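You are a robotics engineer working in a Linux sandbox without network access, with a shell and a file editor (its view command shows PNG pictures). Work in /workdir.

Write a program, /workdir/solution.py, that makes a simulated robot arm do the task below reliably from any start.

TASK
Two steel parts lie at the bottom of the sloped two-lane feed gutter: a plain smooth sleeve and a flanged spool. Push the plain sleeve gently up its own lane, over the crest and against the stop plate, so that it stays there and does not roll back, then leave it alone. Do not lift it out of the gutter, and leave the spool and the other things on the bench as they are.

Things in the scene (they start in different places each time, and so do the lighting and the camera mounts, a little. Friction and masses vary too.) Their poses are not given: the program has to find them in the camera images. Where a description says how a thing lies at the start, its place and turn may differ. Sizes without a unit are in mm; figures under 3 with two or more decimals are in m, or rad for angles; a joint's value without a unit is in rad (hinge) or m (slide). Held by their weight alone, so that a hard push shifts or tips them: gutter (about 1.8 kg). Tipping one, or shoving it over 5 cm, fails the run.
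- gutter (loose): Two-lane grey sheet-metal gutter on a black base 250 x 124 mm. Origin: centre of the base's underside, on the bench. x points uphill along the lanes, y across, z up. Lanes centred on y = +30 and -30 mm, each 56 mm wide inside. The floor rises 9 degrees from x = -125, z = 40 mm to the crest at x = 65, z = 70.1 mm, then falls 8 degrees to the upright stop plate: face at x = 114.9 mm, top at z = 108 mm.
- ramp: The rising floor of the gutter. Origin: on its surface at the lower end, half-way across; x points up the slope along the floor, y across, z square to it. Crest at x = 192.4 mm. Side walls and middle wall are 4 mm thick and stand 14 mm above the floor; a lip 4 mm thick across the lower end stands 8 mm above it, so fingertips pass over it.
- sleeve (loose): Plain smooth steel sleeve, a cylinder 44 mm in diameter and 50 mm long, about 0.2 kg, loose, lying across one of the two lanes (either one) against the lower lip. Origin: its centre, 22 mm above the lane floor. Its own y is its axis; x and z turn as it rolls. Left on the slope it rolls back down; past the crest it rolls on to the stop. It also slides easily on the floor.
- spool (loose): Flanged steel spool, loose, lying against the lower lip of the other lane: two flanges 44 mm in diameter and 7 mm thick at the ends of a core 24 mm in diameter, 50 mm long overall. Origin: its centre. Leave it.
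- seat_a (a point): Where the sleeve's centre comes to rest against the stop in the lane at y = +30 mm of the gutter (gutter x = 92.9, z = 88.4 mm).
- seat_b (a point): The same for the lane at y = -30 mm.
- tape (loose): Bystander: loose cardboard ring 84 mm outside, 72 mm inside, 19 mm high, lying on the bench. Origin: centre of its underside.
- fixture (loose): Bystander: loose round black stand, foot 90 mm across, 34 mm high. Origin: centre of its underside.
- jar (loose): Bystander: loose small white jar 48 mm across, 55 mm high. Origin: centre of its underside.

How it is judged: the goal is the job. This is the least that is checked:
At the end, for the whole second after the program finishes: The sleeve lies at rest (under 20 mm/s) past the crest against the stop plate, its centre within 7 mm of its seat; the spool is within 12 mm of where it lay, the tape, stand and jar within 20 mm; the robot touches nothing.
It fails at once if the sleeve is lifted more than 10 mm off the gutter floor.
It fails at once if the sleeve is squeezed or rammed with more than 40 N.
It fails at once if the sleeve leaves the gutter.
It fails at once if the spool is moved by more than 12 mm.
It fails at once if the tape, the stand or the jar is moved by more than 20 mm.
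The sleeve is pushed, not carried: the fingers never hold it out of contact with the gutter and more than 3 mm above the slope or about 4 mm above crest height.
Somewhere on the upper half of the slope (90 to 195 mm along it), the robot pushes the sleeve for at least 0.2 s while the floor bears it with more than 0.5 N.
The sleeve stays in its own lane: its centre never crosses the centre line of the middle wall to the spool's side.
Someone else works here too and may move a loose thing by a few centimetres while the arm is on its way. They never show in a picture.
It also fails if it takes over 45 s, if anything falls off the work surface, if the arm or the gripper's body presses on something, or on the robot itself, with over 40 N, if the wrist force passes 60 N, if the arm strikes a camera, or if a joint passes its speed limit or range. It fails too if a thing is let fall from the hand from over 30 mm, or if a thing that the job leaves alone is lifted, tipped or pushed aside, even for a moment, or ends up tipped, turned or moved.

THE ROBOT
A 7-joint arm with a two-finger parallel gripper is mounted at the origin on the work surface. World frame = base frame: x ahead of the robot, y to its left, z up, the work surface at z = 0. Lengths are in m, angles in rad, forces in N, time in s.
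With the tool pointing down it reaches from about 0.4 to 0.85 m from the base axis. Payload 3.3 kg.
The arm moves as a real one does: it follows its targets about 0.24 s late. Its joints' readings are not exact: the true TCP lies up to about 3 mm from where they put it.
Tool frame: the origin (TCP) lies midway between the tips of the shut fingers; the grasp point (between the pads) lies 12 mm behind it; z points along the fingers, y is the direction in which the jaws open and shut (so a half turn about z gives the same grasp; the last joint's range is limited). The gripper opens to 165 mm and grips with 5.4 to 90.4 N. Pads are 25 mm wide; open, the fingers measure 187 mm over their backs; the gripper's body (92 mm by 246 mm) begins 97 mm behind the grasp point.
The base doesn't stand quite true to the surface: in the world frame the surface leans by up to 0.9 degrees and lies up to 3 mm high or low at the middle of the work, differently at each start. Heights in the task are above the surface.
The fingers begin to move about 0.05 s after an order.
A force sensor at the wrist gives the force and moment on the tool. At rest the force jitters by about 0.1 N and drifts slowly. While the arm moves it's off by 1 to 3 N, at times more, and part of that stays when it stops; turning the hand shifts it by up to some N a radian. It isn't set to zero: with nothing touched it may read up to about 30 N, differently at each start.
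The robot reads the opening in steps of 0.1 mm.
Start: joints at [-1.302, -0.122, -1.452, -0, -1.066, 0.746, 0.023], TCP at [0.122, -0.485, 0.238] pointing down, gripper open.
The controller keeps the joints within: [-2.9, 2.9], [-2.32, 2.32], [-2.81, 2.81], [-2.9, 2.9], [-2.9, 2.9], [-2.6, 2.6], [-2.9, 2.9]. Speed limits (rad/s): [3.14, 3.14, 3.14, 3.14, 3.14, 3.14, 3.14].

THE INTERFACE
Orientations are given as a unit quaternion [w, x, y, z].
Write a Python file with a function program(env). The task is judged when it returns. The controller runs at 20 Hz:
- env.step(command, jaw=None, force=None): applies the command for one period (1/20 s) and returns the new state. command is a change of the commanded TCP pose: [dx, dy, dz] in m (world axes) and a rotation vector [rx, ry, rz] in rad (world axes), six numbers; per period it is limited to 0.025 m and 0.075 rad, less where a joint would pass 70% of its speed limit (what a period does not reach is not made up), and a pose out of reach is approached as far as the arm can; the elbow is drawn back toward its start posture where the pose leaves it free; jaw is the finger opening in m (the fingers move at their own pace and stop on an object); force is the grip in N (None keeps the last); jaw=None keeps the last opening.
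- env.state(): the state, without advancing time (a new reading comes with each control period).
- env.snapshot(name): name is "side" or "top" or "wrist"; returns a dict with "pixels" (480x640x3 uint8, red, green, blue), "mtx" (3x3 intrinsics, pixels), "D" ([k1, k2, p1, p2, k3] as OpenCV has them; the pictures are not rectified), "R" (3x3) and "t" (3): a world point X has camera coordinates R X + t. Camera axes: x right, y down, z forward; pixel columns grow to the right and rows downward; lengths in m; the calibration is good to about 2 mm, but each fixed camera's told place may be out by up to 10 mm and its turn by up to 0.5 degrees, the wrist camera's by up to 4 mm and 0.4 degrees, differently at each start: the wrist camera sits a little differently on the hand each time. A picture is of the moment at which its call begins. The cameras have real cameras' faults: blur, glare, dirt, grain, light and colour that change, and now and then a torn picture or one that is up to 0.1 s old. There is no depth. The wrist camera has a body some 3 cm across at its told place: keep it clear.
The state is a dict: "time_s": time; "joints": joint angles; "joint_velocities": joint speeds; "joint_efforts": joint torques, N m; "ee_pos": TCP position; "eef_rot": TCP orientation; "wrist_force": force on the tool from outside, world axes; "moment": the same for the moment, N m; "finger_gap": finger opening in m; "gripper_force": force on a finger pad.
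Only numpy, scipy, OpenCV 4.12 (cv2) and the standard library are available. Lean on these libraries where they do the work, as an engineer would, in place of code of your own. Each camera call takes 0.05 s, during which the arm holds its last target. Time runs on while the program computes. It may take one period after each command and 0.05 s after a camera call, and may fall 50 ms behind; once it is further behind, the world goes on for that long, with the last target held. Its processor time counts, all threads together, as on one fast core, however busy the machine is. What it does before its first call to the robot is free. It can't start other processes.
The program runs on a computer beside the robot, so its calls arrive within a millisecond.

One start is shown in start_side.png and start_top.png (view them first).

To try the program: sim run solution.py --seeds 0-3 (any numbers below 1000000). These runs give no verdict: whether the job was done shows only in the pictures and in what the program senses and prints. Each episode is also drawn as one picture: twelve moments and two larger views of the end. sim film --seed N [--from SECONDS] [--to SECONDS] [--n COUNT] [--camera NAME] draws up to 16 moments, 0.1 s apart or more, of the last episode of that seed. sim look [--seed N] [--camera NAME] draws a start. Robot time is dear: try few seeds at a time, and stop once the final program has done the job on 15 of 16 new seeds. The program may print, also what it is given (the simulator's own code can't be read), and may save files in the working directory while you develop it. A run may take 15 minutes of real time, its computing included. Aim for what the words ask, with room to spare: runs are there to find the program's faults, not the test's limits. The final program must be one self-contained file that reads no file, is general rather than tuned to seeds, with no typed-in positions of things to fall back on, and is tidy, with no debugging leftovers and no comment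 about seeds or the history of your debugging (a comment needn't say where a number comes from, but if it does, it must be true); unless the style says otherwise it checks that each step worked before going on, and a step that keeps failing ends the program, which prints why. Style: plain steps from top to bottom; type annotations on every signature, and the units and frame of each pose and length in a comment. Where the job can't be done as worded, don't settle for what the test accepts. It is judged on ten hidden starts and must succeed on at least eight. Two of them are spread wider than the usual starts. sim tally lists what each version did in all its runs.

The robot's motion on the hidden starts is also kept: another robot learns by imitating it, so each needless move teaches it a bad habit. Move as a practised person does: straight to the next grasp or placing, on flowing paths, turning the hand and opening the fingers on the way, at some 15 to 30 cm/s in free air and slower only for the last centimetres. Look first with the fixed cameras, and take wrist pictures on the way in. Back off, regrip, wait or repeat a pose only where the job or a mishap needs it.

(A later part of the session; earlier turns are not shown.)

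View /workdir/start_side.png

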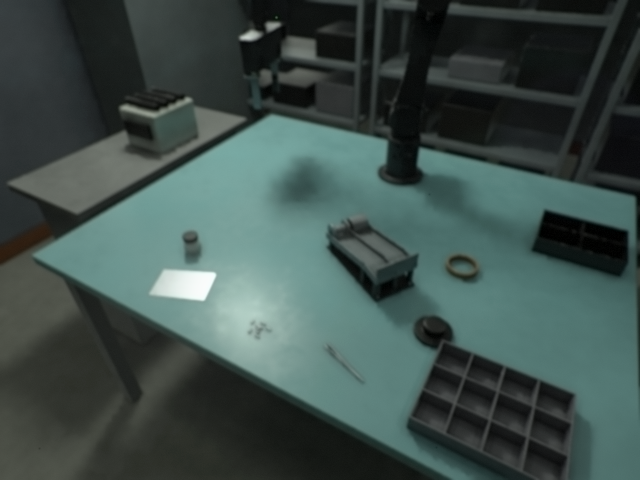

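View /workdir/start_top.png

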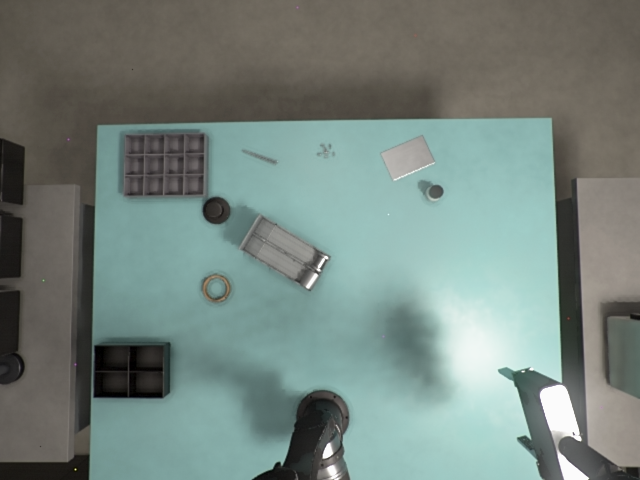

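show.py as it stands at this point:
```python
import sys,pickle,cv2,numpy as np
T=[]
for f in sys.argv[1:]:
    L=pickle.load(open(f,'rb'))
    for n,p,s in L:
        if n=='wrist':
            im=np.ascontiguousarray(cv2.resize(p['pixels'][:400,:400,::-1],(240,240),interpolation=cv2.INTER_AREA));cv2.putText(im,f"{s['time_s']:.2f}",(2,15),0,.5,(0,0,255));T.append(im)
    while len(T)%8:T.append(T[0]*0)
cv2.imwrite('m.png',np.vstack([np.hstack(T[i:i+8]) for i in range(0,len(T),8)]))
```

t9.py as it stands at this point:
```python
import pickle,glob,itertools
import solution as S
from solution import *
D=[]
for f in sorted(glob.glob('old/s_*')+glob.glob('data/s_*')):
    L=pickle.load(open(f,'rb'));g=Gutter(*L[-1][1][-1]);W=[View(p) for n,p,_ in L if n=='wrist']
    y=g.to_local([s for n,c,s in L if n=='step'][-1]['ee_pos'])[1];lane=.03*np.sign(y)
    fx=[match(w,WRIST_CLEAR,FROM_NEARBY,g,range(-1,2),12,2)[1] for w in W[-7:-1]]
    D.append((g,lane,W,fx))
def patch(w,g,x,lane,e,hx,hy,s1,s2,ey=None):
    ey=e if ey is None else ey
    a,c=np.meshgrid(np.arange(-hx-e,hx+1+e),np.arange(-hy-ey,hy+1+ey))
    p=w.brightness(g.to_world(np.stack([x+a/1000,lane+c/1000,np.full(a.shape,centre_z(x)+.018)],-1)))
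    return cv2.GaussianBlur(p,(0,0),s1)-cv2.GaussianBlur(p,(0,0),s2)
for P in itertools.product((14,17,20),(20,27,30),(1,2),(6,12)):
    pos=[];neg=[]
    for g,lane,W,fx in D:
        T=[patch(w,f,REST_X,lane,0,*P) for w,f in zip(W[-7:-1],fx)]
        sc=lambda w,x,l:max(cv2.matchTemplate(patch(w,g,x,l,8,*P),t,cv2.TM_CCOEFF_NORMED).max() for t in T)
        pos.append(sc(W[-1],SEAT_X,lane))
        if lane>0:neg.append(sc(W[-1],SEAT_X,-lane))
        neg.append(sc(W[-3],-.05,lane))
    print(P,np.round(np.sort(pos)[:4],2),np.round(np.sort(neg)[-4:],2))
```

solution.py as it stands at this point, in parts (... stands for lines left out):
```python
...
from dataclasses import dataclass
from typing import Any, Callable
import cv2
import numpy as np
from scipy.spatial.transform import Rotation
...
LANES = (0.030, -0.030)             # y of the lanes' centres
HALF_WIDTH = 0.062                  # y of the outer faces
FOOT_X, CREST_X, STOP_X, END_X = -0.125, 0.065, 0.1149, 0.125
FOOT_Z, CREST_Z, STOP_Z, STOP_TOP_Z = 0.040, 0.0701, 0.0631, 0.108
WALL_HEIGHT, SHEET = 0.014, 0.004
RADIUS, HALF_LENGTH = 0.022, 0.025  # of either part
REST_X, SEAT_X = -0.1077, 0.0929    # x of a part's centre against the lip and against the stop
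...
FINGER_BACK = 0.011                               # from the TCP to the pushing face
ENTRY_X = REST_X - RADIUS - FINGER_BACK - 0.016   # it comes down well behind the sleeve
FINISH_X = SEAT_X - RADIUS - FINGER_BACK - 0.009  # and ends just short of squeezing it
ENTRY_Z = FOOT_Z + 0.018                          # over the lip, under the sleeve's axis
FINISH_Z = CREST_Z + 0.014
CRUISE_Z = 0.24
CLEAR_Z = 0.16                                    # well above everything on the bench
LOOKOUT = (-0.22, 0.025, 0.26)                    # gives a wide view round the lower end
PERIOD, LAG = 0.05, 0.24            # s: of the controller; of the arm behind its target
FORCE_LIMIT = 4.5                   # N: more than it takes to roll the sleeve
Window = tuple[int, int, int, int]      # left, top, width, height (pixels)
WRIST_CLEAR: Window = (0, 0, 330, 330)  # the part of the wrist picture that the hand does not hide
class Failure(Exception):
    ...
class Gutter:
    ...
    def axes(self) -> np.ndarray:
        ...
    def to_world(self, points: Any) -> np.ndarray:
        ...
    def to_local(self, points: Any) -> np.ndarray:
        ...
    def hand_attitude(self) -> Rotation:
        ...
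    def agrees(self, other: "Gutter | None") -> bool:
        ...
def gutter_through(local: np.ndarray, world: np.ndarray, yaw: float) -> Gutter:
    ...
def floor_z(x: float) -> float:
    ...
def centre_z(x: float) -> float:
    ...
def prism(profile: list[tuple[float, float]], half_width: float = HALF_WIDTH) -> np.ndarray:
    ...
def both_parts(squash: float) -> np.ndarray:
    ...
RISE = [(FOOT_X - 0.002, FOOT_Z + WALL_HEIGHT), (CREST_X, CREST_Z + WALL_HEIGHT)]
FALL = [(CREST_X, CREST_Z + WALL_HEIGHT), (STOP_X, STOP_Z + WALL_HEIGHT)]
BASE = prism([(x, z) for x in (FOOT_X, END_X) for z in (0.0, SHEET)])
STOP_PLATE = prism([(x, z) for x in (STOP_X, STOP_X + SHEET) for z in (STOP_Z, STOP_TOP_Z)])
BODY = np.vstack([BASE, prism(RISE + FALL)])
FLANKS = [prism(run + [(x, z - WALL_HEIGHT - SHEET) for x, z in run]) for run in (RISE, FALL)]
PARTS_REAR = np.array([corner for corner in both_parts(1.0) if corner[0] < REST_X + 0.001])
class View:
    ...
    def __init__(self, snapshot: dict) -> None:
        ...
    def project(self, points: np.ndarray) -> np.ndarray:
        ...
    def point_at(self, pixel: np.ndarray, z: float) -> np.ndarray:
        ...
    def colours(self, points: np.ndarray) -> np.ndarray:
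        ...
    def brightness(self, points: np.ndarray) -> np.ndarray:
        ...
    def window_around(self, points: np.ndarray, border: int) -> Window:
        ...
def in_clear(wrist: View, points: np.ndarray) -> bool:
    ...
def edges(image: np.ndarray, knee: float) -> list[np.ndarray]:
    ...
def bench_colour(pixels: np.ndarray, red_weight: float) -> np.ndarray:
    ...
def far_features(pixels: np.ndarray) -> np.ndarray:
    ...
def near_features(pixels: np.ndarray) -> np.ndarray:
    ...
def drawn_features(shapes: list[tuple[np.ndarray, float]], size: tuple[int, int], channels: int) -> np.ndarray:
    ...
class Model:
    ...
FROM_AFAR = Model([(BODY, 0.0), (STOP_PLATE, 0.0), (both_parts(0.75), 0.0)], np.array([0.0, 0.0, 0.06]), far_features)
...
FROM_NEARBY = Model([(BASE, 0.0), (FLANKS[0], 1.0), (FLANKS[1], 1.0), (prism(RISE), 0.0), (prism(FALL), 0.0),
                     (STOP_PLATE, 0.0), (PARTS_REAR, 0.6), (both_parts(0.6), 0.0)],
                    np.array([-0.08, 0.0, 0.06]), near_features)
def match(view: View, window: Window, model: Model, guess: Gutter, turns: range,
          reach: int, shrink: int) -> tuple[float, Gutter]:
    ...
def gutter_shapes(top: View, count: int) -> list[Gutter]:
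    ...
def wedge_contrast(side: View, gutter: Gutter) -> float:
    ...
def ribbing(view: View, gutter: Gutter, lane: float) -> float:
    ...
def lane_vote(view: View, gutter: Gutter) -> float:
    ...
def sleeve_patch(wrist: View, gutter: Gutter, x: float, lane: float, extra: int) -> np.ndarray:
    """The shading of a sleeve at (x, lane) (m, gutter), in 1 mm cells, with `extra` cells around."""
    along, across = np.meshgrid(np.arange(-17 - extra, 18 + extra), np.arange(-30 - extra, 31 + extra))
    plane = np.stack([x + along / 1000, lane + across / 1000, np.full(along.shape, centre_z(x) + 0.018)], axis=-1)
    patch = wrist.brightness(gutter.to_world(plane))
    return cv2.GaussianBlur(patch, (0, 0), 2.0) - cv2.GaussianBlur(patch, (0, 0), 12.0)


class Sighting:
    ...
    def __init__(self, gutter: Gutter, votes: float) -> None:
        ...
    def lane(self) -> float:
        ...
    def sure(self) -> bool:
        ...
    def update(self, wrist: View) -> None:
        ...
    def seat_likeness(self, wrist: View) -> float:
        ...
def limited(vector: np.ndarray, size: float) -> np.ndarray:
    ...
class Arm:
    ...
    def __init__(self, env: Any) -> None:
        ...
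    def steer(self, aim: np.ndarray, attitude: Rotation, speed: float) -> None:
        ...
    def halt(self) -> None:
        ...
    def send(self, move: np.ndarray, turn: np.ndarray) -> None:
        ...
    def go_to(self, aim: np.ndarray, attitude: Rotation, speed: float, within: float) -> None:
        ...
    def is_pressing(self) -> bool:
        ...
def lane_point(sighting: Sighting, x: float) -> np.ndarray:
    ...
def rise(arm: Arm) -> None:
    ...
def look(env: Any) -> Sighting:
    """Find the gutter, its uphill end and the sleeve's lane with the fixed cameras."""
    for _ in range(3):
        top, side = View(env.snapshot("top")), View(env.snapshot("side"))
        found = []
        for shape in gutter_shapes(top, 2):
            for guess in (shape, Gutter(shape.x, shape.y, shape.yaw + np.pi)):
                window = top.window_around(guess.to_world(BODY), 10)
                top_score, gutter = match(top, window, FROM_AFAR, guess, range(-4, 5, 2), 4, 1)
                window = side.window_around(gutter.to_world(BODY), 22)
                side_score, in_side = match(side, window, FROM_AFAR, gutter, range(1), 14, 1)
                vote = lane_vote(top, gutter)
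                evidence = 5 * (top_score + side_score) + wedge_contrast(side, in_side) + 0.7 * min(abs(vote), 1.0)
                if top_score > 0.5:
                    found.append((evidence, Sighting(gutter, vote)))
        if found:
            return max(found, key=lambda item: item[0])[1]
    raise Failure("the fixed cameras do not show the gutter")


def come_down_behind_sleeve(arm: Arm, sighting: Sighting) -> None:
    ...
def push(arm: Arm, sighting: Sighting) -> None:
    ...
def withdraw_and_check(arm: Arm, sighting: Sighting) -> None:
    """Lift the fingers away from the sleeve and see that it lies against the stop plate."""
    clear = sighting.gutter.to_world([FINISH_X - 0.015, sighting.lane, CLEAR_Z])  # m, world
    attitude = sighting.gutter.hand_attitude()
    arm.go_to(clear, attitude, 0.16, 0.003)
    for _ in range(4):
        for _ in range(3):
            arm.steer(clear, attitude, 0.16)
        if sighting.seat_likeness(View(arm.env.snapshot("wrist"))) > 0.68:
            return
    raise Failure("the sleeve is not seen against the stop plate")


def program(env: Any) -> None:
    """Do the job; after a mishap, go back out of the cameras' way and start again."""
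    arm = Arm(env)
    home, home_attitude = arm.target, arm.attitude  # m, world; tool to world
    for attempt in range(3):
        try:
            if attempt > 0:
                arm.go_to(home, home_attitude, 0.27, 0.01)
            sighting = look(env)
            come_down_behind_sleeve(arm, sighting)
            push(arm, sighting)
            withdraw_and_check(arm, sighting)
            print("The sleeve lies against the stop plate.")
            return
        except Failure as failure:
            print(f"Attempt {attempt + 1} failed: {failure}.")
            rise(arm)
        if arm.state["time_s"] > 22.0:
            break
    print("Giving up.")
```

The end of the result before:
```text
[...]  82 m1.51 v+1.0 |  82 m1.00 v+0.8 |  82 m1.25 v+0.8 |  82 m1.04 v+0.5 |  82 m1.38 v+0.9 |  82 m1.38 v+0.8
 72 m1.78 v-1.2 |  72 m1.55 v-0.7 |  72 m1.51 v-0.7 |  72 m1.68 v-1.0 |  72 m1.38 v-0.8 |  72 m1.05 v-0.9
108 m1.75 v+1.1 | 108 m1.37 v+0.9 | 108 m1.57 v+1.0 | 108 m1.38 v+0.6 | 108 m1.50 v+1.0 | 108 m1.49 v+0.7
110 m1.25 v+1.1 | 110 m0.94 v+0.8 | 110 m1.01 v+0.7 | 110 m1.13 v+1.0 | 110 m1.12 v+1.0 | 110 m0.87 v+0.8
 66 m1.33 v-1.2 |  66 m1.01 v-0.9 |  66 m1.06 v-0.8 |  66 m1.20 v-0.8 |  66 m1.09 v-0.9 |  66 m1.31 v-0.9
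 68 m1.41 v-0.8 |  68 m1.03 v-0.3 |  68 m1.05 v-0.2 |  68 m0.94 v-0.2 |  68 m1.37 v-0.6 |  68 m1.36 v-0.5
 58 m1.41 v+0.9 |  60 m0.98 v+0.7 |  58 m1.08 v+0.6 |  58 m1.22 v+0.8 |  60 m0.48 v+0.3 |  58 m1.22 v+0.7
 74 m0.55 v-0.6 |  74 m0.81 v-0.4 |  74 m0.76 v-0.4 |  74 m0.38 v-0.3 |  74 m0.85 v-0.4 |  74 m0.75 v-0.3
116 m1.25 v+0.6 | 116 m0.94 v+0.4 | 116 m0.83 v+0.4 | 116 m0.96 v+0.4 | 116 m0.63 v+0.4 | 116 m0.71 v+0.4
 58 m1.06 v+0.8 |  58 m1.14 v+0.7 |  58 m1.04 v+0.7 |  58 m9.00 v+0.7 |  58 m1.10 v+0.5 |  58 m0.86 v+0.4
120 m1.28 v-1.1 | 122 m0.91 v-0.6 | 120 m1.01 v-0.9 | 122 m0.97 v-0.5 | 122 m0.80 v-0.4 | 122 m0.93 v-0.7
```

```bash
cd /workdir; python - <<'E'
s=open('solution.py').read()
a=s.index("                if top_score > 0.5:");b=s.index('    raise Failure("the fixed cameras')
s=s[:a]+'''                found.append((evidence, top_score, Sighting(gutter, vote)))
        _, top_score, sighting = max(found, key=lambda item: item[0])
        if top_score > 0.45:
            return sighting
'''+s[b:]
open('solution.py','w').write(s)
E
sim run solution.py --seeds 100-107
```

```text
seed 100: ran (8.47 s, 0.12 s of it while the program computed)
  peaks (forces smoothed over 0.04 s; joint_speed as a share of its limit): {'wrist_N': 1.91, 'joint_speed': 0.19}
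  printed:
    The sleeve lies against the stop plate.
seed 101: ran (9.13 s, 0.13 s of it while the program computed)
  peaks (forces smoothed over 0.04 s; joint_speed as a share of its limit): {'wrist_N': 2.23, 'joint_speed': 0.19}
  printed:
    The sleeve lies against the stop plate.
seed 102: ran (8.88 s, 0.13 s of it while the program computed)
  peaks (forces smoothed over 0.04 s; joint_speed as a share of its limit): {'wrist_N': 2.51, 'joint_speed': 0.2}
  printed:
    The sleeve lies against the stop plate.
seed 103: ran (8.72 s, 0.12 s of it while the program computed)
  peaks (forces smoothed over 0.04 s; joint_speed as a share of its limit): {'wrist_N': 2.38, 'joint_speed': 0.2}
  printed:
    The sleeve lies against the stop plate.
seed 104: ran (9.17 s, 0.12 s of it while the program computed)
  peaks (forces smoothed over 0.04 s; joint_speed as a share of its limit): {'wrist_N': 2.07, 'joint_speed': 0.21}
  printed:
    The sleeve lies against the stop plate.
seed 105: ran (9.25 s, 0.1 s of it while the program computed)
  peaks (forces smoothed over 0.04 s; joint_speed as a share of its limit): {'wrist_N': 2.38, 'joint_speed': 0.2}
  printed:
    The sleeve lies against the stop plate.
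seed 106: ran (8.42 s, 0.12 s of it while the program computed)
  peaks (forces smoothed over 0.04 s; joint_speed as a share of its limit): {'wrist_N': 2.31, 'joint_speed': 0.19}
  printed:
    The sleeve lies against the stop plate.
seed 107: ran (9.07 s, 0.12 s of it while the program computed)
  peaks (forces smoothed over 0.04 s; joint_speed as a share of its limit): {'wrist_N': 2.09, 'joint_speed': 0.18}
  printed:
    The sleeve lies against the stop plate.
seed 100 drawn, picture: /workdir/pics/film_36_100.png
seed 101 drawn, picture: /workdir/pics/film_36_101.png
seed 102 drawn, picture: /workdir/pics/film_36_102.png
seed 103 drawn, picture: /workdir/pics/film_36_103.png
seed 104 drawn, picture: /workdir/pics/film_36_104.png
seed 105 drawn, picture: /workdir/pics/film_36_105.png
seed 106 drawn, picture: /workdir/pics/film_36_106.png
seed 107 drawn, picture: /workdir/pics/film_36_107.png
8 run
```

```bash
cd /workdir; sim run solution.py --seeds 108-115 | grep -v drawn; python - <<'E'
import cv2,glob,numpy as np
T=[]
for s in range(100,116):
    im=cv2.imread(sorted(glob.glob(f'pics/film_*_{s}.png'))[-1])
    a=np.vstack([cv2.resize(im[675:,:600],(480,360),interpolation=cv2.INTER_AREA),np.hstack([cv2.resize(im[60:180,x+70:x+270],(240,144),interpolation=cv2.INTER_CUBIC) if y==0 else cv2.resize(im[y+60:y+180,x+70:x+270],(240,144),interpolation=cv2.INTER_CUBIC) for x,y in ((0,0),(900,450))])])
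    cv2.putText(a,str(s),(400,25),0,.8,(0,0,255),2);T.append(a)
for k in (0,1): cv2.imwrite(f'e{k}.png',np.vstack([np.hstack(T[8*k+i:8*k+i+4]) for i in (0,4)]))
E
```

View /workdir/e0.png

View /workdir/e1.png

```text
seed 108: ran (8.91 s, 0.11 s of it while the program computed)
  peaks (forces smoothed over 0.04 s; joint_speed as a share of its limit): {'wrist_N': 2.35, 'joint_speed': 0.19}
  printed:
    The sleeve lies against the stop plate.
seed 109: ran (8.99 s, 0.14 s of it while the program computed)
  peaks (forces smoothed over 0.04 s; joint_speed as a share of its limit): {'wrist_N': 1.98, 'joint_speed': 0.18}
  printed:
    The sleeve lies against the stop plate.
seed 110: ran (9.13 s, 0.13 s of it while the program computed)
  peaks (forces smoothed over 0.04 s; joint_speed as a share of its limit): {'wrist_N': 2.27, 'joint_speed': 0.19}
  printed:
    The sleeve lies against the stop plate.
seed 111: ran (8.57 s, 0.12 s of it while the program computed)
  peaks (forces smoothed over 0.04 s; joint_speed as a share of its limit): {'wrist_N': 2.07, 'joint_speed': 0.18}
  printed:
    The sleeve lies against the stop plate.
seed 112: ran (8.98 s, 0.13 s of it while the program computed)
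  peaks (forces smoothed over 0.04 s; joint_speed as a share of its limit): {'wrist_N': 2.33, 'joint_speed': 0.23}
  printed:
    The sleeve lies against the stop plate.
seed 113: ran (9.27 s, 0.12 s of it while the program computed)
  peaks (forces smoothed over 0.04 s; joint_speed as a share of its limit): {'wrist_N': 2.18, 'joint_speed': 0.19}
  printed:
    The sleeve lies against the stop plate.
seed 114: ran (31.23 s, 0.33 s of it while the program computed)
  peaks (forces smoothed over 0.04 s; joint_speed as a share of its limit): {'wrist_N': 2.48, 'joint_speed': 0.28}
  printed:
    Attempt 1 failed: the sleeve is not seen against the stop plate.
    Attempt 2 failed: the sleeve is not seen against the stop plate.
    Attempt 3 failed: the sleeve is not seen against the stop plate.
    Giving up.
seed 115: ran (9.17 s, 0.12 s of it while the program computed)
  peaks (forces smoothed over 0.04 s; joint_speed as a share of its limit): {'wrist_N': 2.14, 'joint_speed': 0.21}
  printed:
    The sleeve lies against the stop plate.
8 run
```

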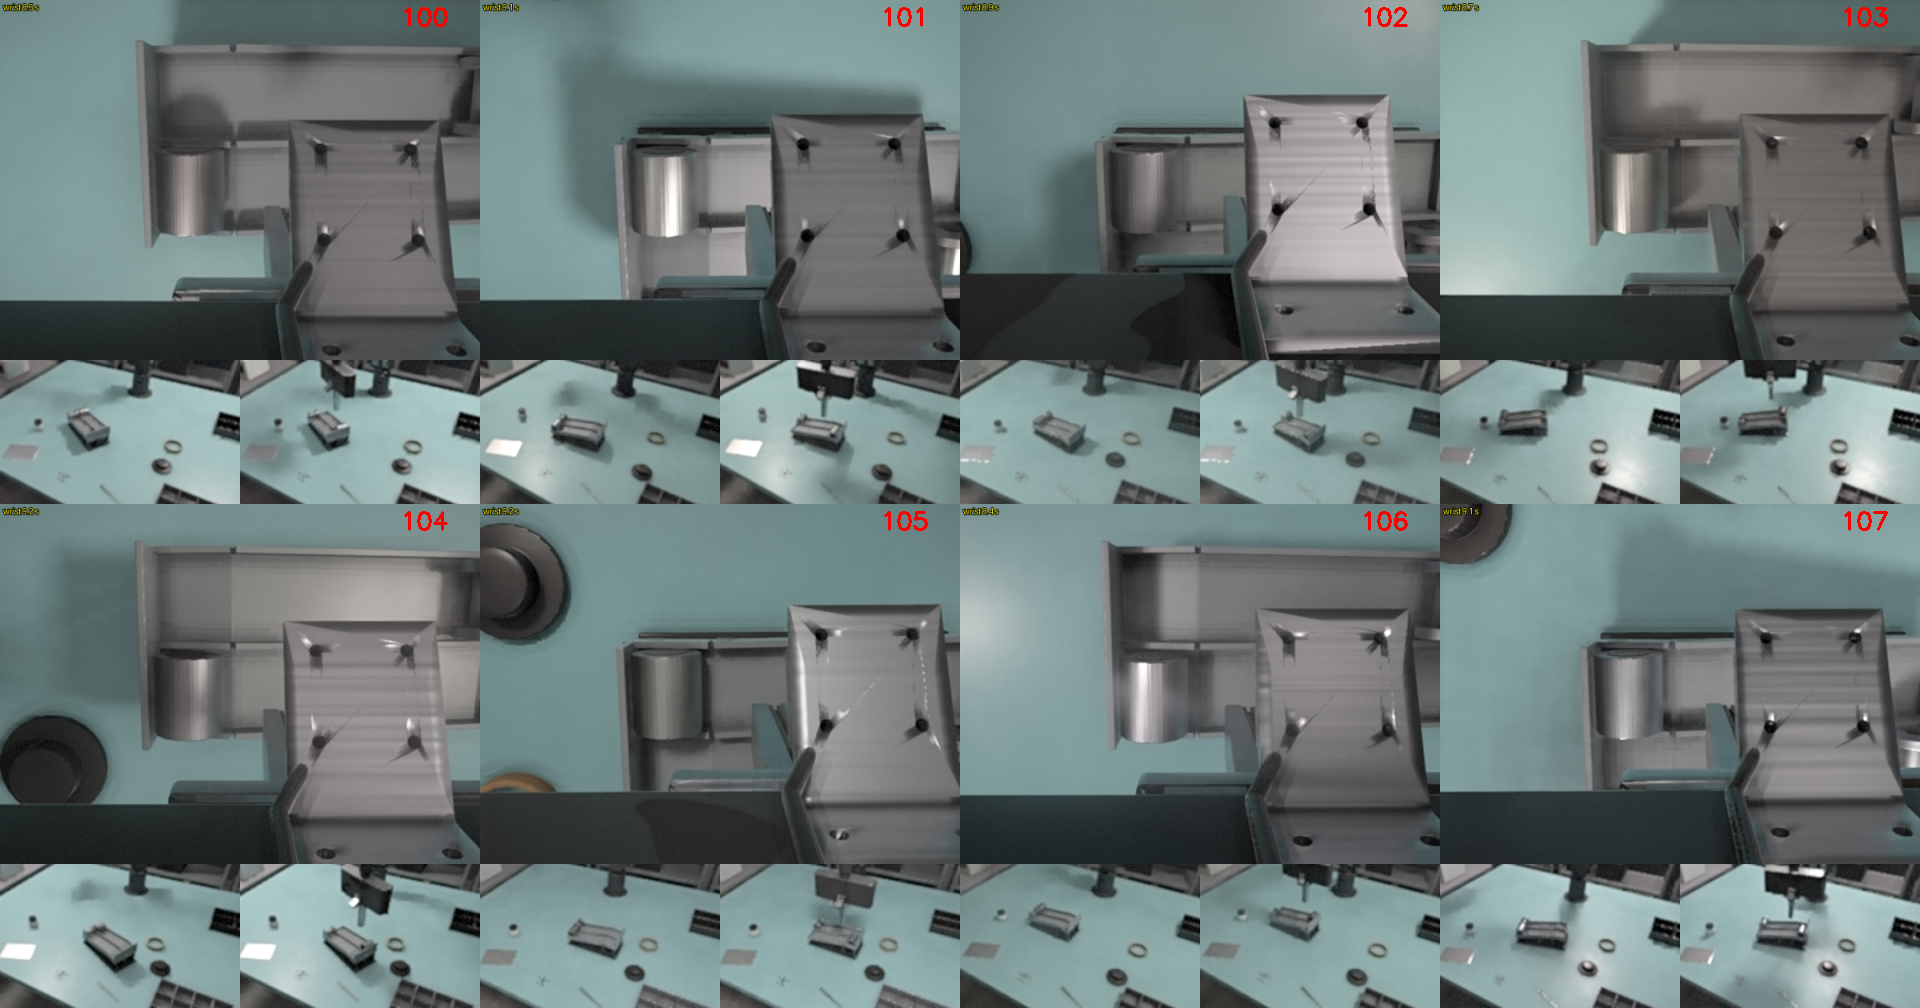

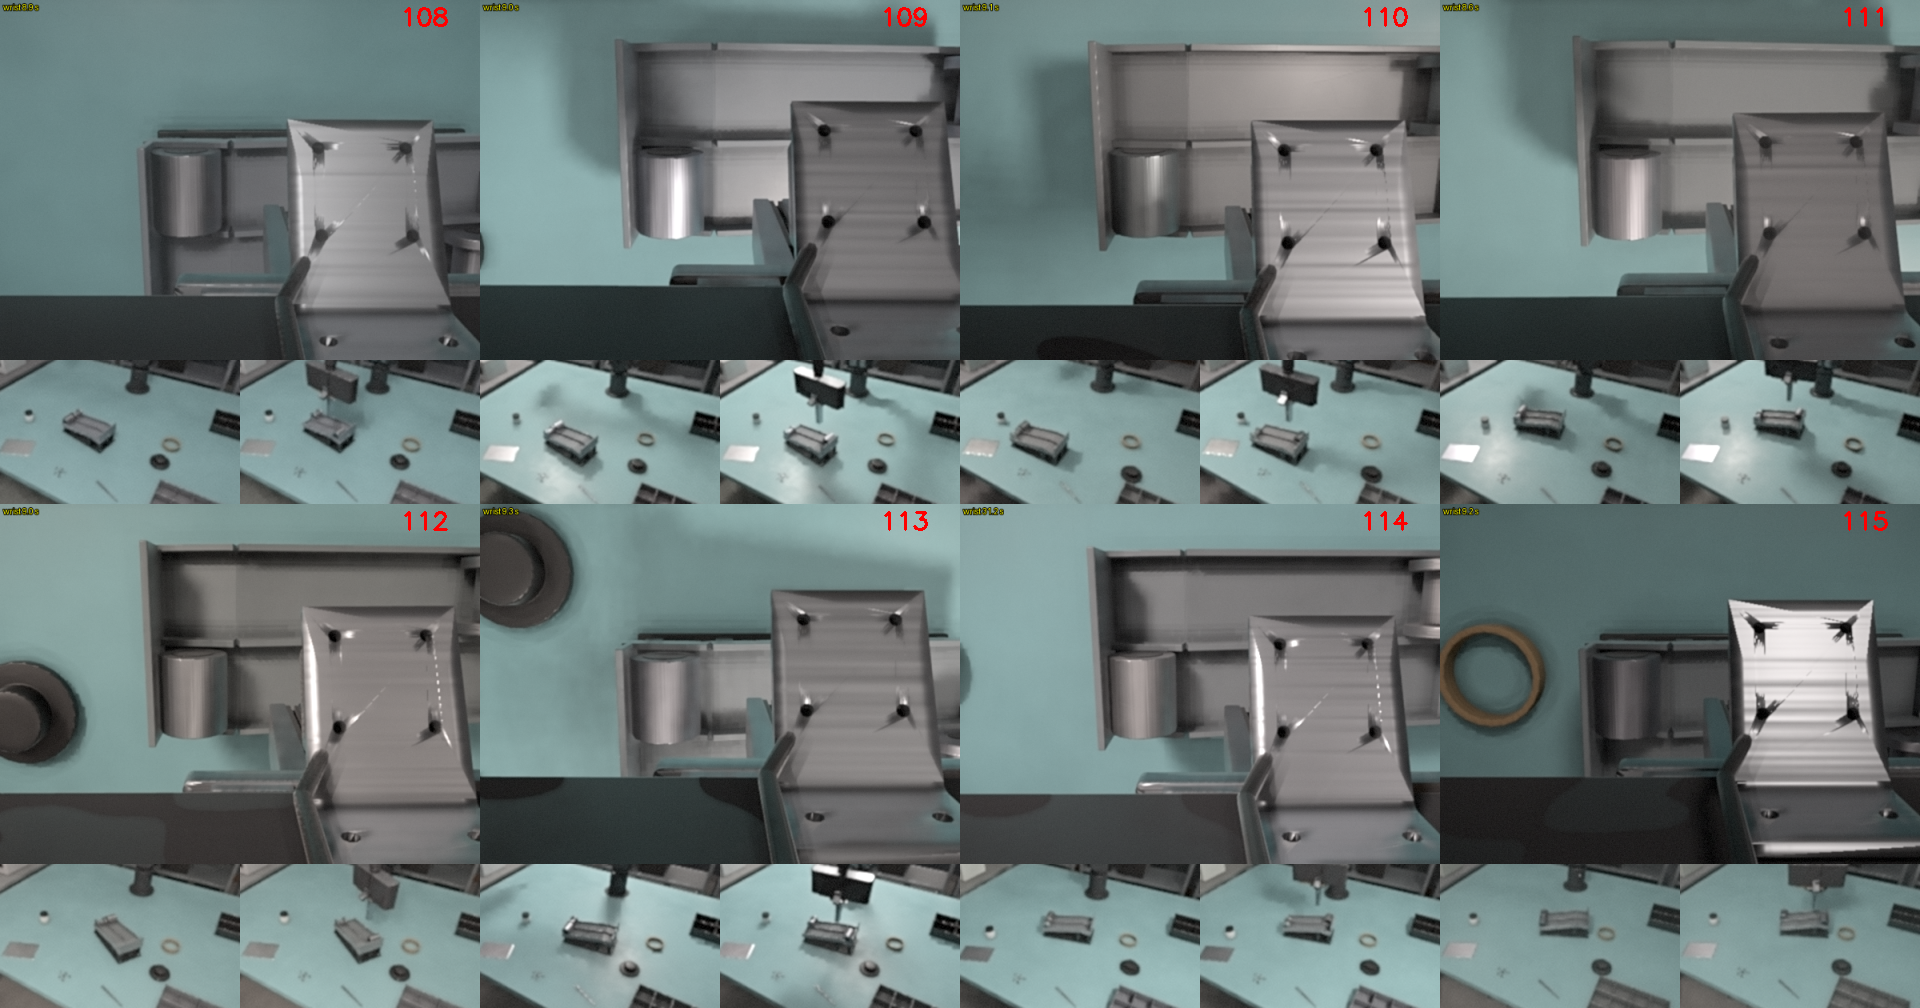

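```bash
cd /workdir; mv data/s_* old/; sed 's/for attempt in range(3)/for attempt in range(1)/' solution.py | cat - rec.py > dev.py; sim run dev.py --seeds 114; python show.py data/s_*
```

View /workdir/m.png

```text
seed 114: ran (9.42 s, 0.12 s of it while the program computed)
  peaks (forces smoothed over 0.04 s; joint_speed as a share of its limit): {'wrist_N': 2.48, 'joint_speed': 0.2}
  printed:
    top 0.458 0.015 104 vote 1.63
    (14,-11,0)? (13,-12,0) (13,-12,1) (13,-10,0) (15,-9,-1) (16,-9,-1) (17,-9,-1) (15,-9,0)
    votes 8.0 likeness 0.66
    
    votes 8.0 likeness 0.67
    
    votes 8.0 likeness 0.67
    
    votes 8.0 likeness 0.66
    Attempt 1 failed: the sleeve is not seen against the stop plate.
    Giving up.
    data/s_1799215059911797266.pkl
seed 114 drawn, picture: /workdir/pics/film_45_114.png
1 run
```

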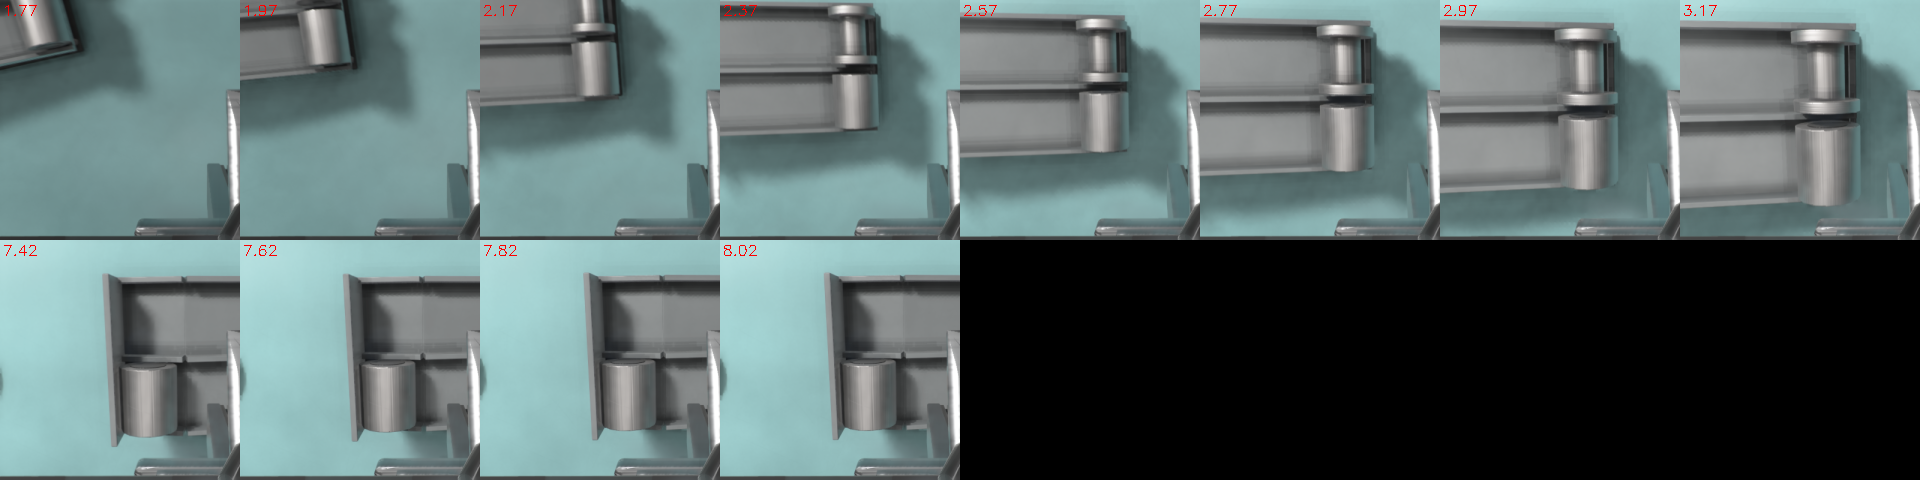

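```bash
cd /workdir; python - <<'E'
s=open('t9.py').read()
s=s.replace("W=[View(p) for n,p,_ in L if n=='wrist']","W=[View(p) for n,p,_ in L if n=='wrist'];W=W[:-3] if f.startswith('data') else W")
s=s.replace("product((14,17,20),(20,27,30),(1,2),(6,12))","product((12,14,17),(18,22,26,30),(1,2),(12,25))")
s=s.replace("neg.append(sc(W[-3],-.05,lane))","neg.append(sc(W[-3],-.05,lane))")
s=s.replace("print(P,","print(P,round(min(pos)-max(neg),2),round(pos[0],2),")
open('t9.py','w').write(s)
E
python t9.py
```

```text
(12, 18, 1, 12) 0.1 0.98 [0.94 0.95 0.96 0.97] [0.75 0.8  0.81 0.84]
(12, 18, 1, 25) 0.1 0.98 [0.97 0.97 0.98 0.98] [0.85 0.85 0.87 0.87]
(12, 18, 2, 12) 0.1 0.97 [0.96 0.97 0.97 0.97] [0.79 0.81 0.81 0.85]
(12, 18, 2, 25) 0.08 0.98 [0.96 0.98 0.98 0.98] [0.85 0.86 0.87 0.88]
(12, 22, 1, 12) 0.12 0.94 [0.93 0.93 0.94 0.94] [0.73 0.74 0.75 0.81]
(12, 22, 1, 25) 0.13 0.98 [0.97 0.97 0.97 0.97] [0.75 0.79 0.8  0.84]
(12, 22, 2, 12) 0.13 0.95 [0.94 0.95 0.95 0.96] [0.73 0.77 0.8  0.8 ]
(12, 22, 2, 25) 0.08 0.98 [0.96 0.97 0.97 0.98] [0.73 0.77 0.84 0.88]
(12, 26, 1, 12) 0.15 0.89 [0.89 0.91 0.92 0.93] [0.69 0.69 0.73 0.74]
(12, 26, 1, 25) 0.13 0.9 [0.9  0.95 0.96 0.96] [0.65 0.68 0.72 0.77]
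(12, 26, 2, 12) 0.16 0.92 [0.92 0.93 0.93 0.94] [0.69 0.71 0.73 0.77]
(12, 26, 2, 25) 0.13 0.94 [0.94 0.95 0.95 0.95] [0.66 0.73 0.76 0.8 ]
(12, 30, 1, 12) -0.11 0.72 [0.72 0.84 0.87 0.87] [0.7  0.71 0.77 0.83]
(12, 30, 1, 25) -0.14 0.7 [0.7  0.87 0.88 0.89] [0.74 0.78 0.82 0.84]
(12, 30, 2, 12) -0.11 0.72 [0.72 0.86 0.87 0.91] [0.7  0.74 0.82 0.83]
(12, 30, 2, 25) -0.15 0.71 [0.71 0.86 0.9  0.91] [0.75 0.81 0.85 0.85]
(14, 18, 1, 12) 0.14 0.98 [0.95 0.95 0.95 0.95] [0.71 0.78 0.79 0.8 ]
(14, 18, 1, 25) 0.11 0.98 [0.97 0.97 0.97 0.97] [0.78 0.83 0.84 0.86]
(14, 18, 2, 12) 0.13 0.97 [0.96 0.97 0.97 0.97] [0.75 0.8  0.8  0.83]
(14, 18, 2, 25) 0.11 0.97 [0.97 0.97 0.97 0.98] [0.83 0.84 0.86 0.86]
(14, 22, 1, 12) 0.15 0.95 [0.93 0.93 0.93 0.93] [0.67 0.72 0.73 0.78]
(14, 22, 1, 25) 0.16 0.97 [0.96 0.96 0.96 0.97] [0.73 0.77 0.78 0.8 ]
(14, 22, 2, 12) 0.16 0.95 [0.95 0.95 0.95 0.95] [0.72 0.73 0.76 0.79]
(14, 22, 2, 25) 0.13 0.97 [0.97 0.97 0.97 0.97] [0.72 0.76 0.83 0.83]
(14, 26, 1, 12) 0.18 0.89 [0.89 0.9  0.91 0.92] [0.67 0.69 0.7  0.71]
(14, 26, 1, 25) 0.13 0.9 [0.9  0.95 0.95 0.95] [0.65 0.66 0.7  0.77]
(14, 26, 2, 12) 0.18 0.92 [0.92 0.93 0.94 0.95] [0.66 0.72 0.74 0.74]
(14, 26, 2, 25) 0.13 0.93 [0.93 0.95 0.96 0.96] [0.7  0.72 0.72 0.8 ]
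(14, 30, 1, 12) -0.13 0.68 [0.68 0.78 0.8  0.86] [0.67 0.69 0.74 0.8 ]
(14, 30, 1, 25) -0.16 0.66 [0.66 0.85 0.87 0.87] [0.69 0.76 0.8  0.82]
(14, 30, 2, 12) -0.12 0.69 [0.69 0.82 0.83 0.91] [0.65 0.73 0.79 0.8 ]
(14, 30, 2, 25) -0.15 0.67 [0.67 0.88 0.88 0.9 ] [0.74 0.8  0.83 0.83]
(17, 18, 1, 12) 0.16 0.91 [0.87 0.88 0.89 0.9 ] [0.63 0.64 0.69 0.7 ]
(17, 18, 1, 25) 0.11 0.92 [0.92 0.94 0.94 0.95] [0.72 0.76 0.81 0.81]
(17, 18, 2, 12) 0.11 0.93 [0.89 0.91 0.91 0.93] [0.67 0.68 0.71 0.78]
(17, 18, 2, 25) 0.1 0.95 [0.95 0.95 0.96 0.97] [0.75 0.79 0.82 0.85]
(17, 22, 1, 12) 0.18 0.9 [0.86 0.87 0.87 0.88] [0.56 0.58 0.58 0.68]
(17, 22, 1, 25) 0.14 0.93 [0.92 0.92 0.93 0.93] [0.64 0.65 0.73 0.78]
(17, 22, 2, 12) 0.19 0.93 [0.89 0.89 0.9  0.91] [0.6  0.63 0.63 0.69]
(17, 22, 2, 25) 0.11 0.95 [0.93 0.94 0.95 0.95] [0.67 0.68 0.72 0.82]
(17, 26, 1, 12) 0.21 0.83 [0.83 0.85 0.86 0.86] [0.54 0.55 0.6  0.62]
(17, 26, 1, 25) 0.11 0.86 [0.86 0.9  0.9  0.92] [0.59 0.61 0.65 0.75]
(17, 26, 2, 12) 0.24 0.88 [0.88 0.88 0.88 0.89] [0.57 0.58 0.62 0.64]
(17, 26, 2, 25) 0.11 0.9 [0.9  0.92 0.93 0.94] [0.62 0.66 0.67 0.79]
(17, 30, 1, 12) -0.12 0.63 [0.63 0.74 0.76 0.8 ] [0.59 0.65 0.68 0.75]
(17, 30, 1, 25) -0.14 0.63 [0.63 0.82 0.83 0.83] [0.67 0.73 0.75 0.77]
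(17, 30, 2, 12) -0.09 0.66 [0.66 0.76 0.79 0.84] [0.59 0.69 0.73 0.75]
(17, 30, 2, 25) -0.13 0.65 [0.65 0.85 0.85 0.86] [0.72 0.78 0.78 0.78]
```

```bash
cd /workdir; sed -i 's/np.arange(-30 - extra, 31 + extra)/np.arange(-26 - extra, 27 + extra)/; s/("wrist"))) > 0.68:/("wrist"))) > 0.7:/' solution.py; grep -n "26 - extra\|> 0.7:" solution.py; sim run solution.py --seeds 200-207 | grep -v "drawn\|printed"
```

```text
287:    along, across = np.meshgrid(np.arange(-17 - extra, 18 + extra), np.arange(-26 - extra, 27 + extra))
493:        if sighting.seat_likeness(View(arm.env.snapshot("wrist"))) > 0.7:
seed 200: ran (8.74 s, 0.14 s of it while the program computed)
  peaks (forces smoothed over 0.04 s; joint_speed as a share of its limit): {'wrist_N': 2.28, 'joint_speed': 0.19}
    The sleeve lies against the stop plate.
seed 201: ran (8.72 s, 0.12 s of it while the program computed)
  peaks (forces smoothed over 0.04 s; joint_speed as a share of its limit): {'wrist_N': 2.32, 'joint_speed': 0.19}
    The sleeve lies against the stop plate.
seed 202: ran (9.29 s, 0.14 s of it while the program computed)
  peaks (forces smoothed over 0.04 s; joint_speed as a share of its limit): {'wrist_N': 2.09, 'joint_speed': 0.19}
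    The sleeve lies against the stop plate.
seed 203: ran (8.83 s, 0.13 s of it while the program computed)
  peaks (forces smoothed over 0.04 s; joint_speed as a share of its limit): {'wrist_N': 2.18, 'joint_speed': 0.19}
    The sleeve lies against the stop plate.
seed 204: ran (9.02 s, 0.12 s of it while the program computed)
  peaks (forces smoothed over 0.04 s; joint_speed as a share of its limit): {'wrist_N': 2.29, 'joint_speed': 0.22}
    The sleeve lies against the stop plate.
seed 205: ran (8.32 s, 0.12 s of it while the program computed)
  peaks (forces smoothed over 0.04 s; joint_speed as a share of its limit): {'wrist_N': 2.29, 'joint_speed': 0.2}
    The sleeve lies against the stop plate.
seed 206: ran (9.01 s, 0.11 s of it while the program computed)
  peaks (forces smoothed over 0.04 s; joint_speed as a share of its limit): {'wrist_N': 2.3, 'joint_speed': 0.19}
    The sleeve lies against the stop plate.
seed 207: ran (9.34 s, 0.09 s of it while the program computed)
  peaks (forces smoothed over 0.04 s; joint_speed as a share of its limit): {'wrist_N': 1.95, 'joint_speed': 0.18}
    The sleeve lies against the stop plate.
8 run
```

```bash
cd /workdir; sim run solution.py --seeds 208-215 | grep -v "drawn\|printed"; python - <<'E'
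import cv2,glob,numpy as np
T=[]
for s in range(200,216):
    im=cv2.imread(sorted(glob.glob(f'pics/film_*_{s}.png'))[-1])
    a=np.vstack([cv2.resize(im[675:,:600],(480,360),interpolation=cv2.INTER_AREA),np.hstack([cv2.resize(im[y+60:y+180,x+70:x+270],(240,144),interpolation=cv2.INTER_CUBIC) for x,y in ((0,0),(900,450))])])
    cv2.putText(a,str(s),(400,25),0,.8,(0,0,255),2);T.append(a)
for k in (0,1): cv2.imwrite(f'e{k}.png',np.vstack([np.hstack(T[8*k+i:8*k+i+4]) for i in (0,4)]))
E
sim tally | tail -8; grep -n "import\|seed\|environ" solution.py; awk 'length>120' solution.py
```

View /workdir/e0.png

View /workdir/e1.png

```text
seed 208: ran (9.32 s, 0.12 s of it while the program computed)
  peaks (forces smoothed over 0.04 s; joint_speed as a share of its limit): {'wrist_N': 2.52, 'joint_speed': 0.18}
    The sleeve lies against the stop plate.
seed 209: ran (9.12 s, 0.12 s of it while the program computed)
  peaks (forces smoothed over 0.04 s; joint_speed as a share of its limit): {'wrist_N': 1.52, 'joint_speed': 0.19}
    The sleeve lies against the stop plate.
seed 210: ran (8.87 s, 0.12 s of it while the program computed)
  peaks (forces smoothed over 0.04 s; joint_speed as a share of its limit): {'wrist_N': 2.34, 'joint_speed': 0.18}
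    The sleeve lies against the stop plate.
seed 211: ran (9.42 s, 0.12 s of it while the program computed)
  peaks (forces smoothed over 0.04 s; joint_speed as a share of its limit): {'wrist_N': 1.97, 'joint_speed': 0.19}
    The sleeve lies against the stop plate.
seed 212: ran (9.12 s, 0.12 s of it while the program computed)
  peaks (forces smoothed over 0.04 s; joint_speed as a share of its limit): {'wrist_N': 2.32, 'joint_speed': 0.19}
    The sleeve lies against the stop plate.
seed 213: ran (8.66 s, 0.11 s of it while the program computed)
  peaks (forces smoothed over 0.04 s; joint_speed as a share of its limit): {'wrist_N': 2.28, 'joint_speed': 0.2}
    The sleeve lies against the stop plate.
seed 214: ran (9.72 s, 0.12 s of it while the program computed)
  peaks (forces smoothed over 0.04 s; joint_speed as a share of its limit): {'wrist_N': 2.23, 'joint_speed': 0.19}
    The sleeve lies against the stop plate.
seed 215: ran (8.97 s, 0.12 s of it while the program computed)
  peaks (forces smoothed over 0.04 s; joint_speed as a share of its limit): {'wrist_N': 1.63, 'joint_speed': 0.21}
    The sleeve lies against the stop plate.
8 run
version 5, dev.py: 6 runs, on seeds 4-9; peak wrist force 2 N, highest fall 0 mm, largest shift of a thing to be left alone 0 mm
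version 6, a.py: 1 runs, on seeds 10; peak wrist force 2 N, highest fall 0 mm, largest shift of a thing to be left alone 0 mm
version 7, b.py: 1 runs, on seeds 11; peak wrist force 2 N, highest fall 0 mm, largest shift of a thing to be left alone 0 mm
version 8, c.py: 1 runs, on seeds 12; peak wrist force 3 N, highest fall 0 mm, largest shift of a thing to be left alone 0 mm
version 9, dev.py: 3 runs, on seeds 13-15; peak wrist force 2 N, highest fall 0 mm, largest shift of a thing to be left alone 0 mm
version 10, solution.py: 16 runs, on seeds 100-115; peak wrist force 2 N, highest fall 0 mm, largest shift of a thing to be left alone 0 mm
version 11, dev.py: 1 runs, on seeds 114; peak wrist force 2 N, highest fall 0 mm, largest shift of a thing to be left alone 0 mm
version 12, solution.py as it stands: 16 runs, on seeds 200-215; peak wrist force 2 N, highest fall 0 mm, largest shift of a thing to be left alone 0 mm
12:from dataclasses import dataclass
13:from typing import Any, Callable
15:import cv2
16:import numpy as np
17:from scipy.spatial.transform import Rotation
```

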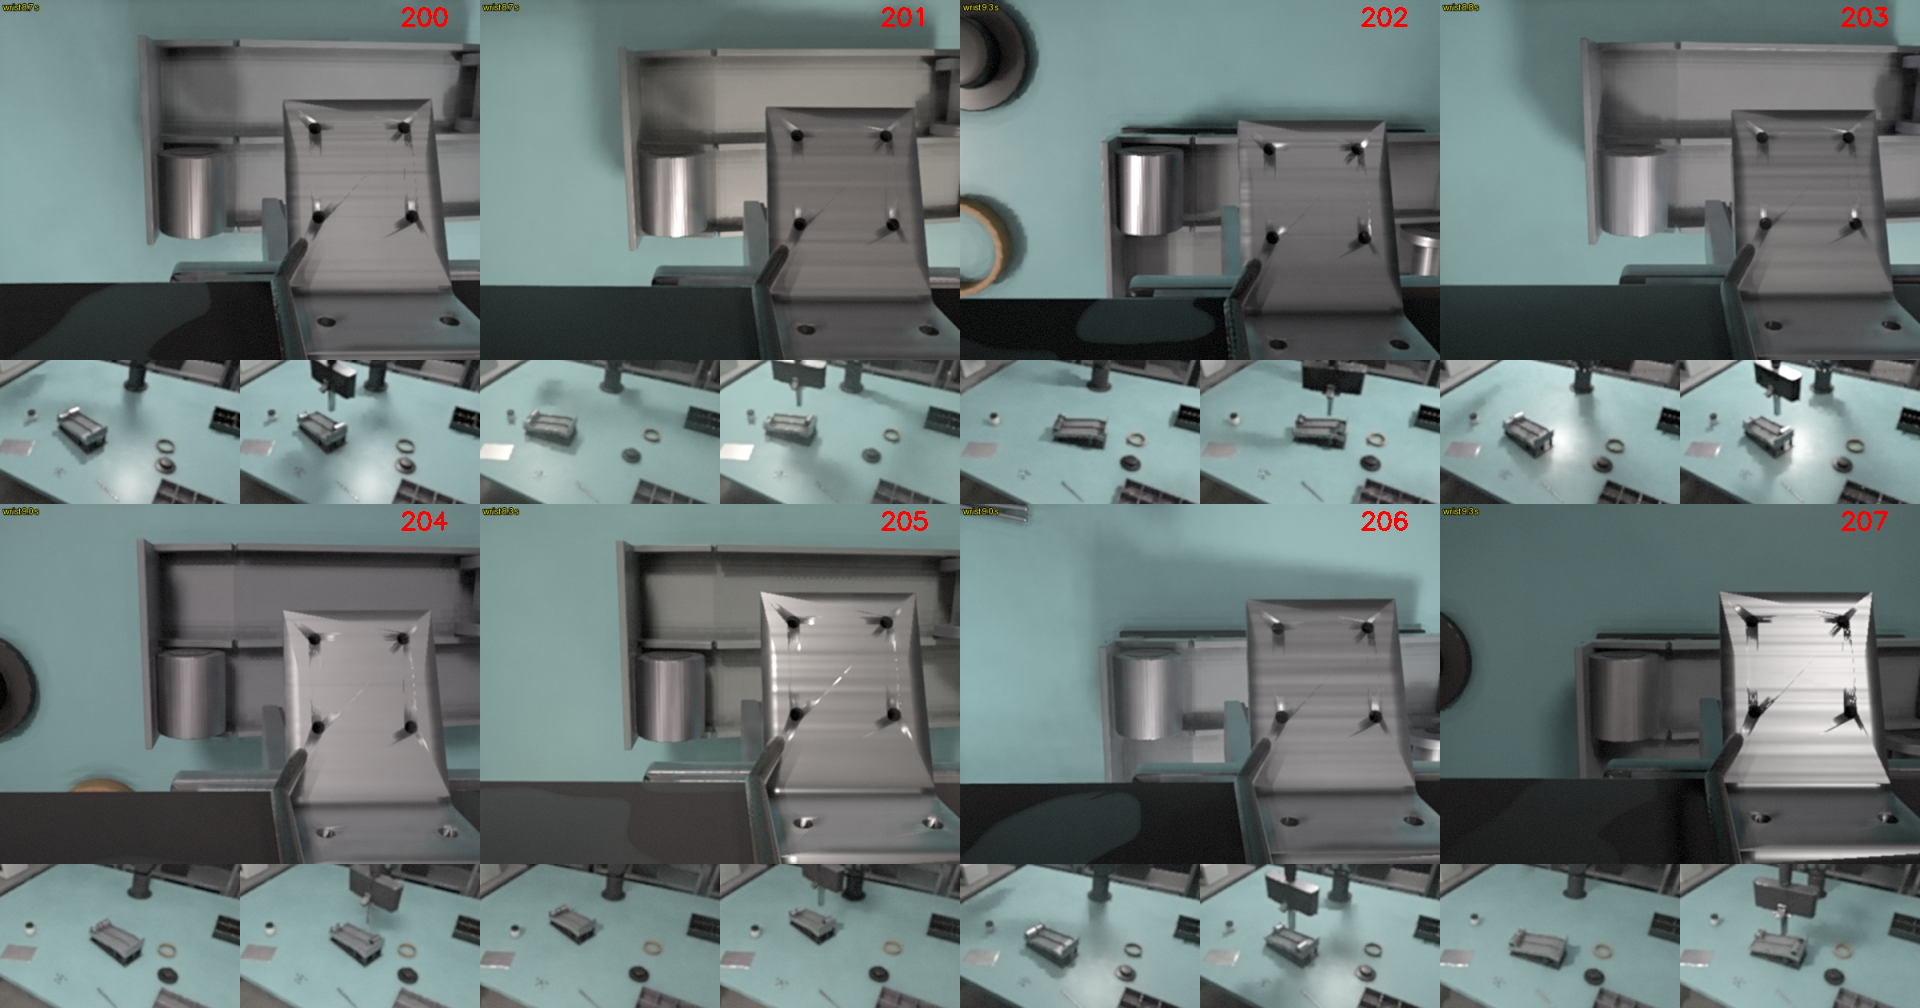

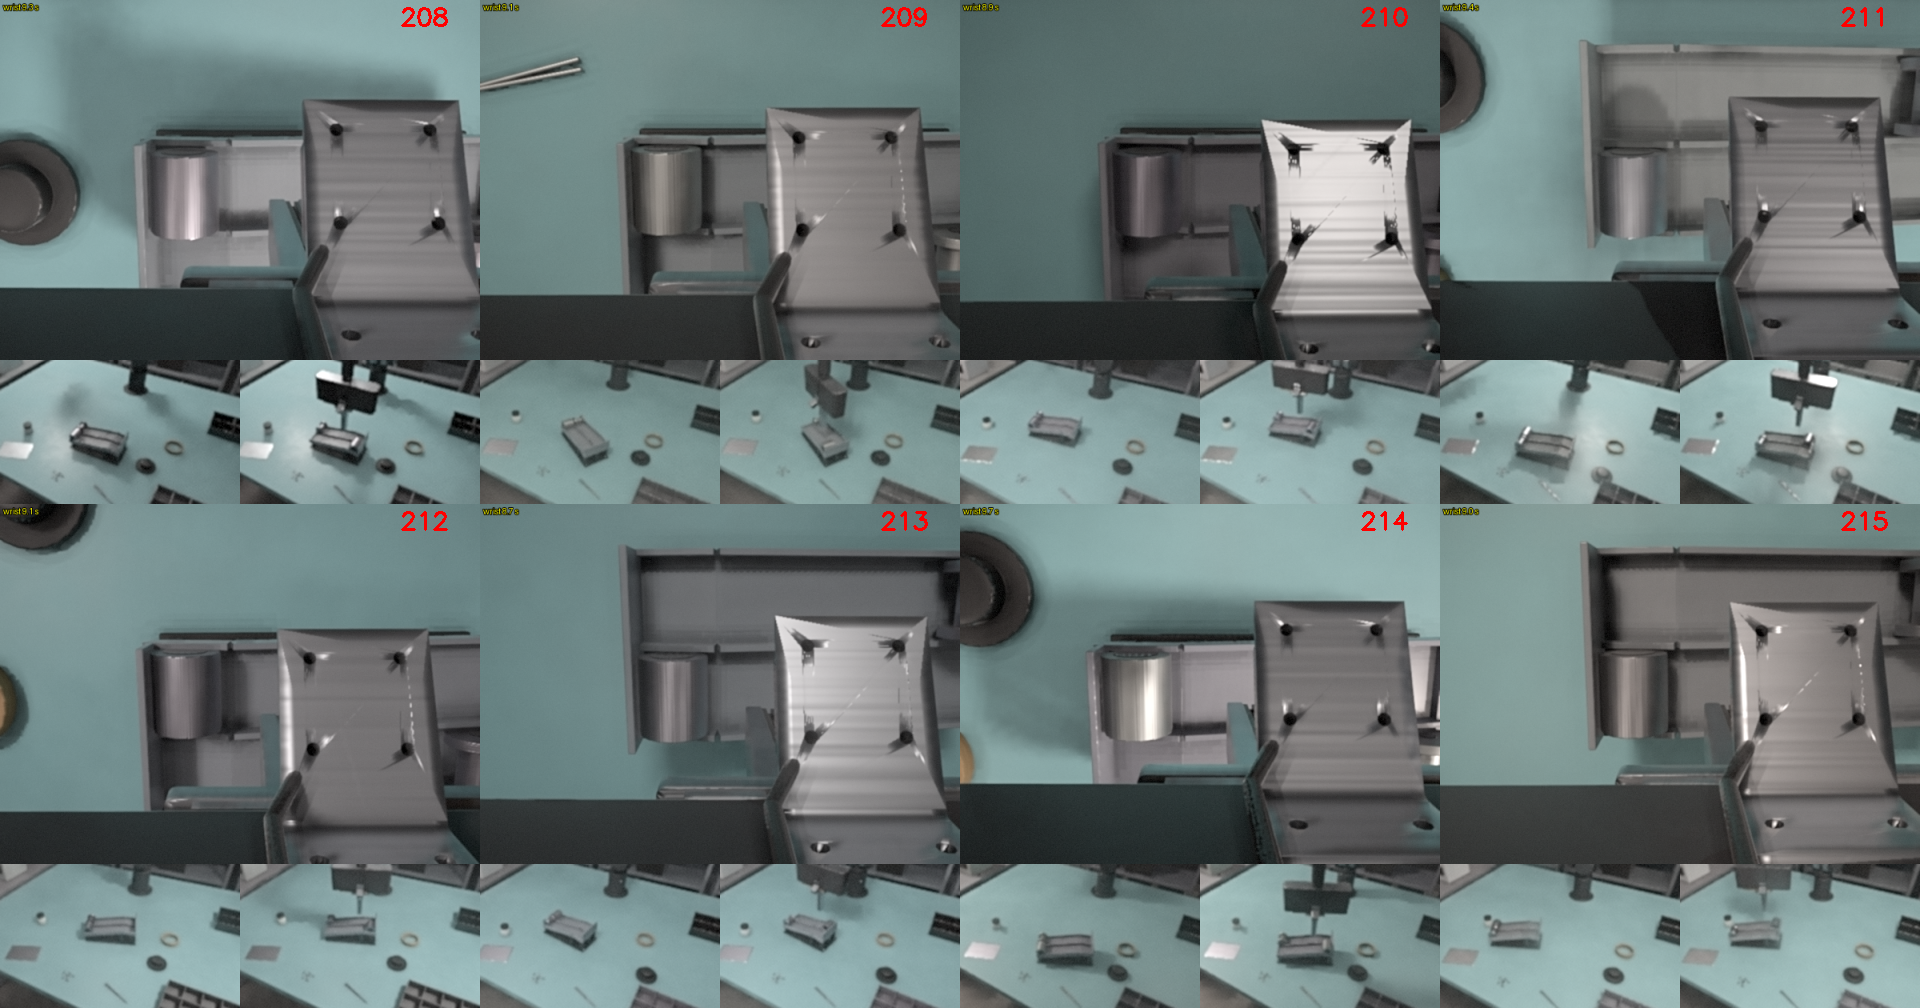

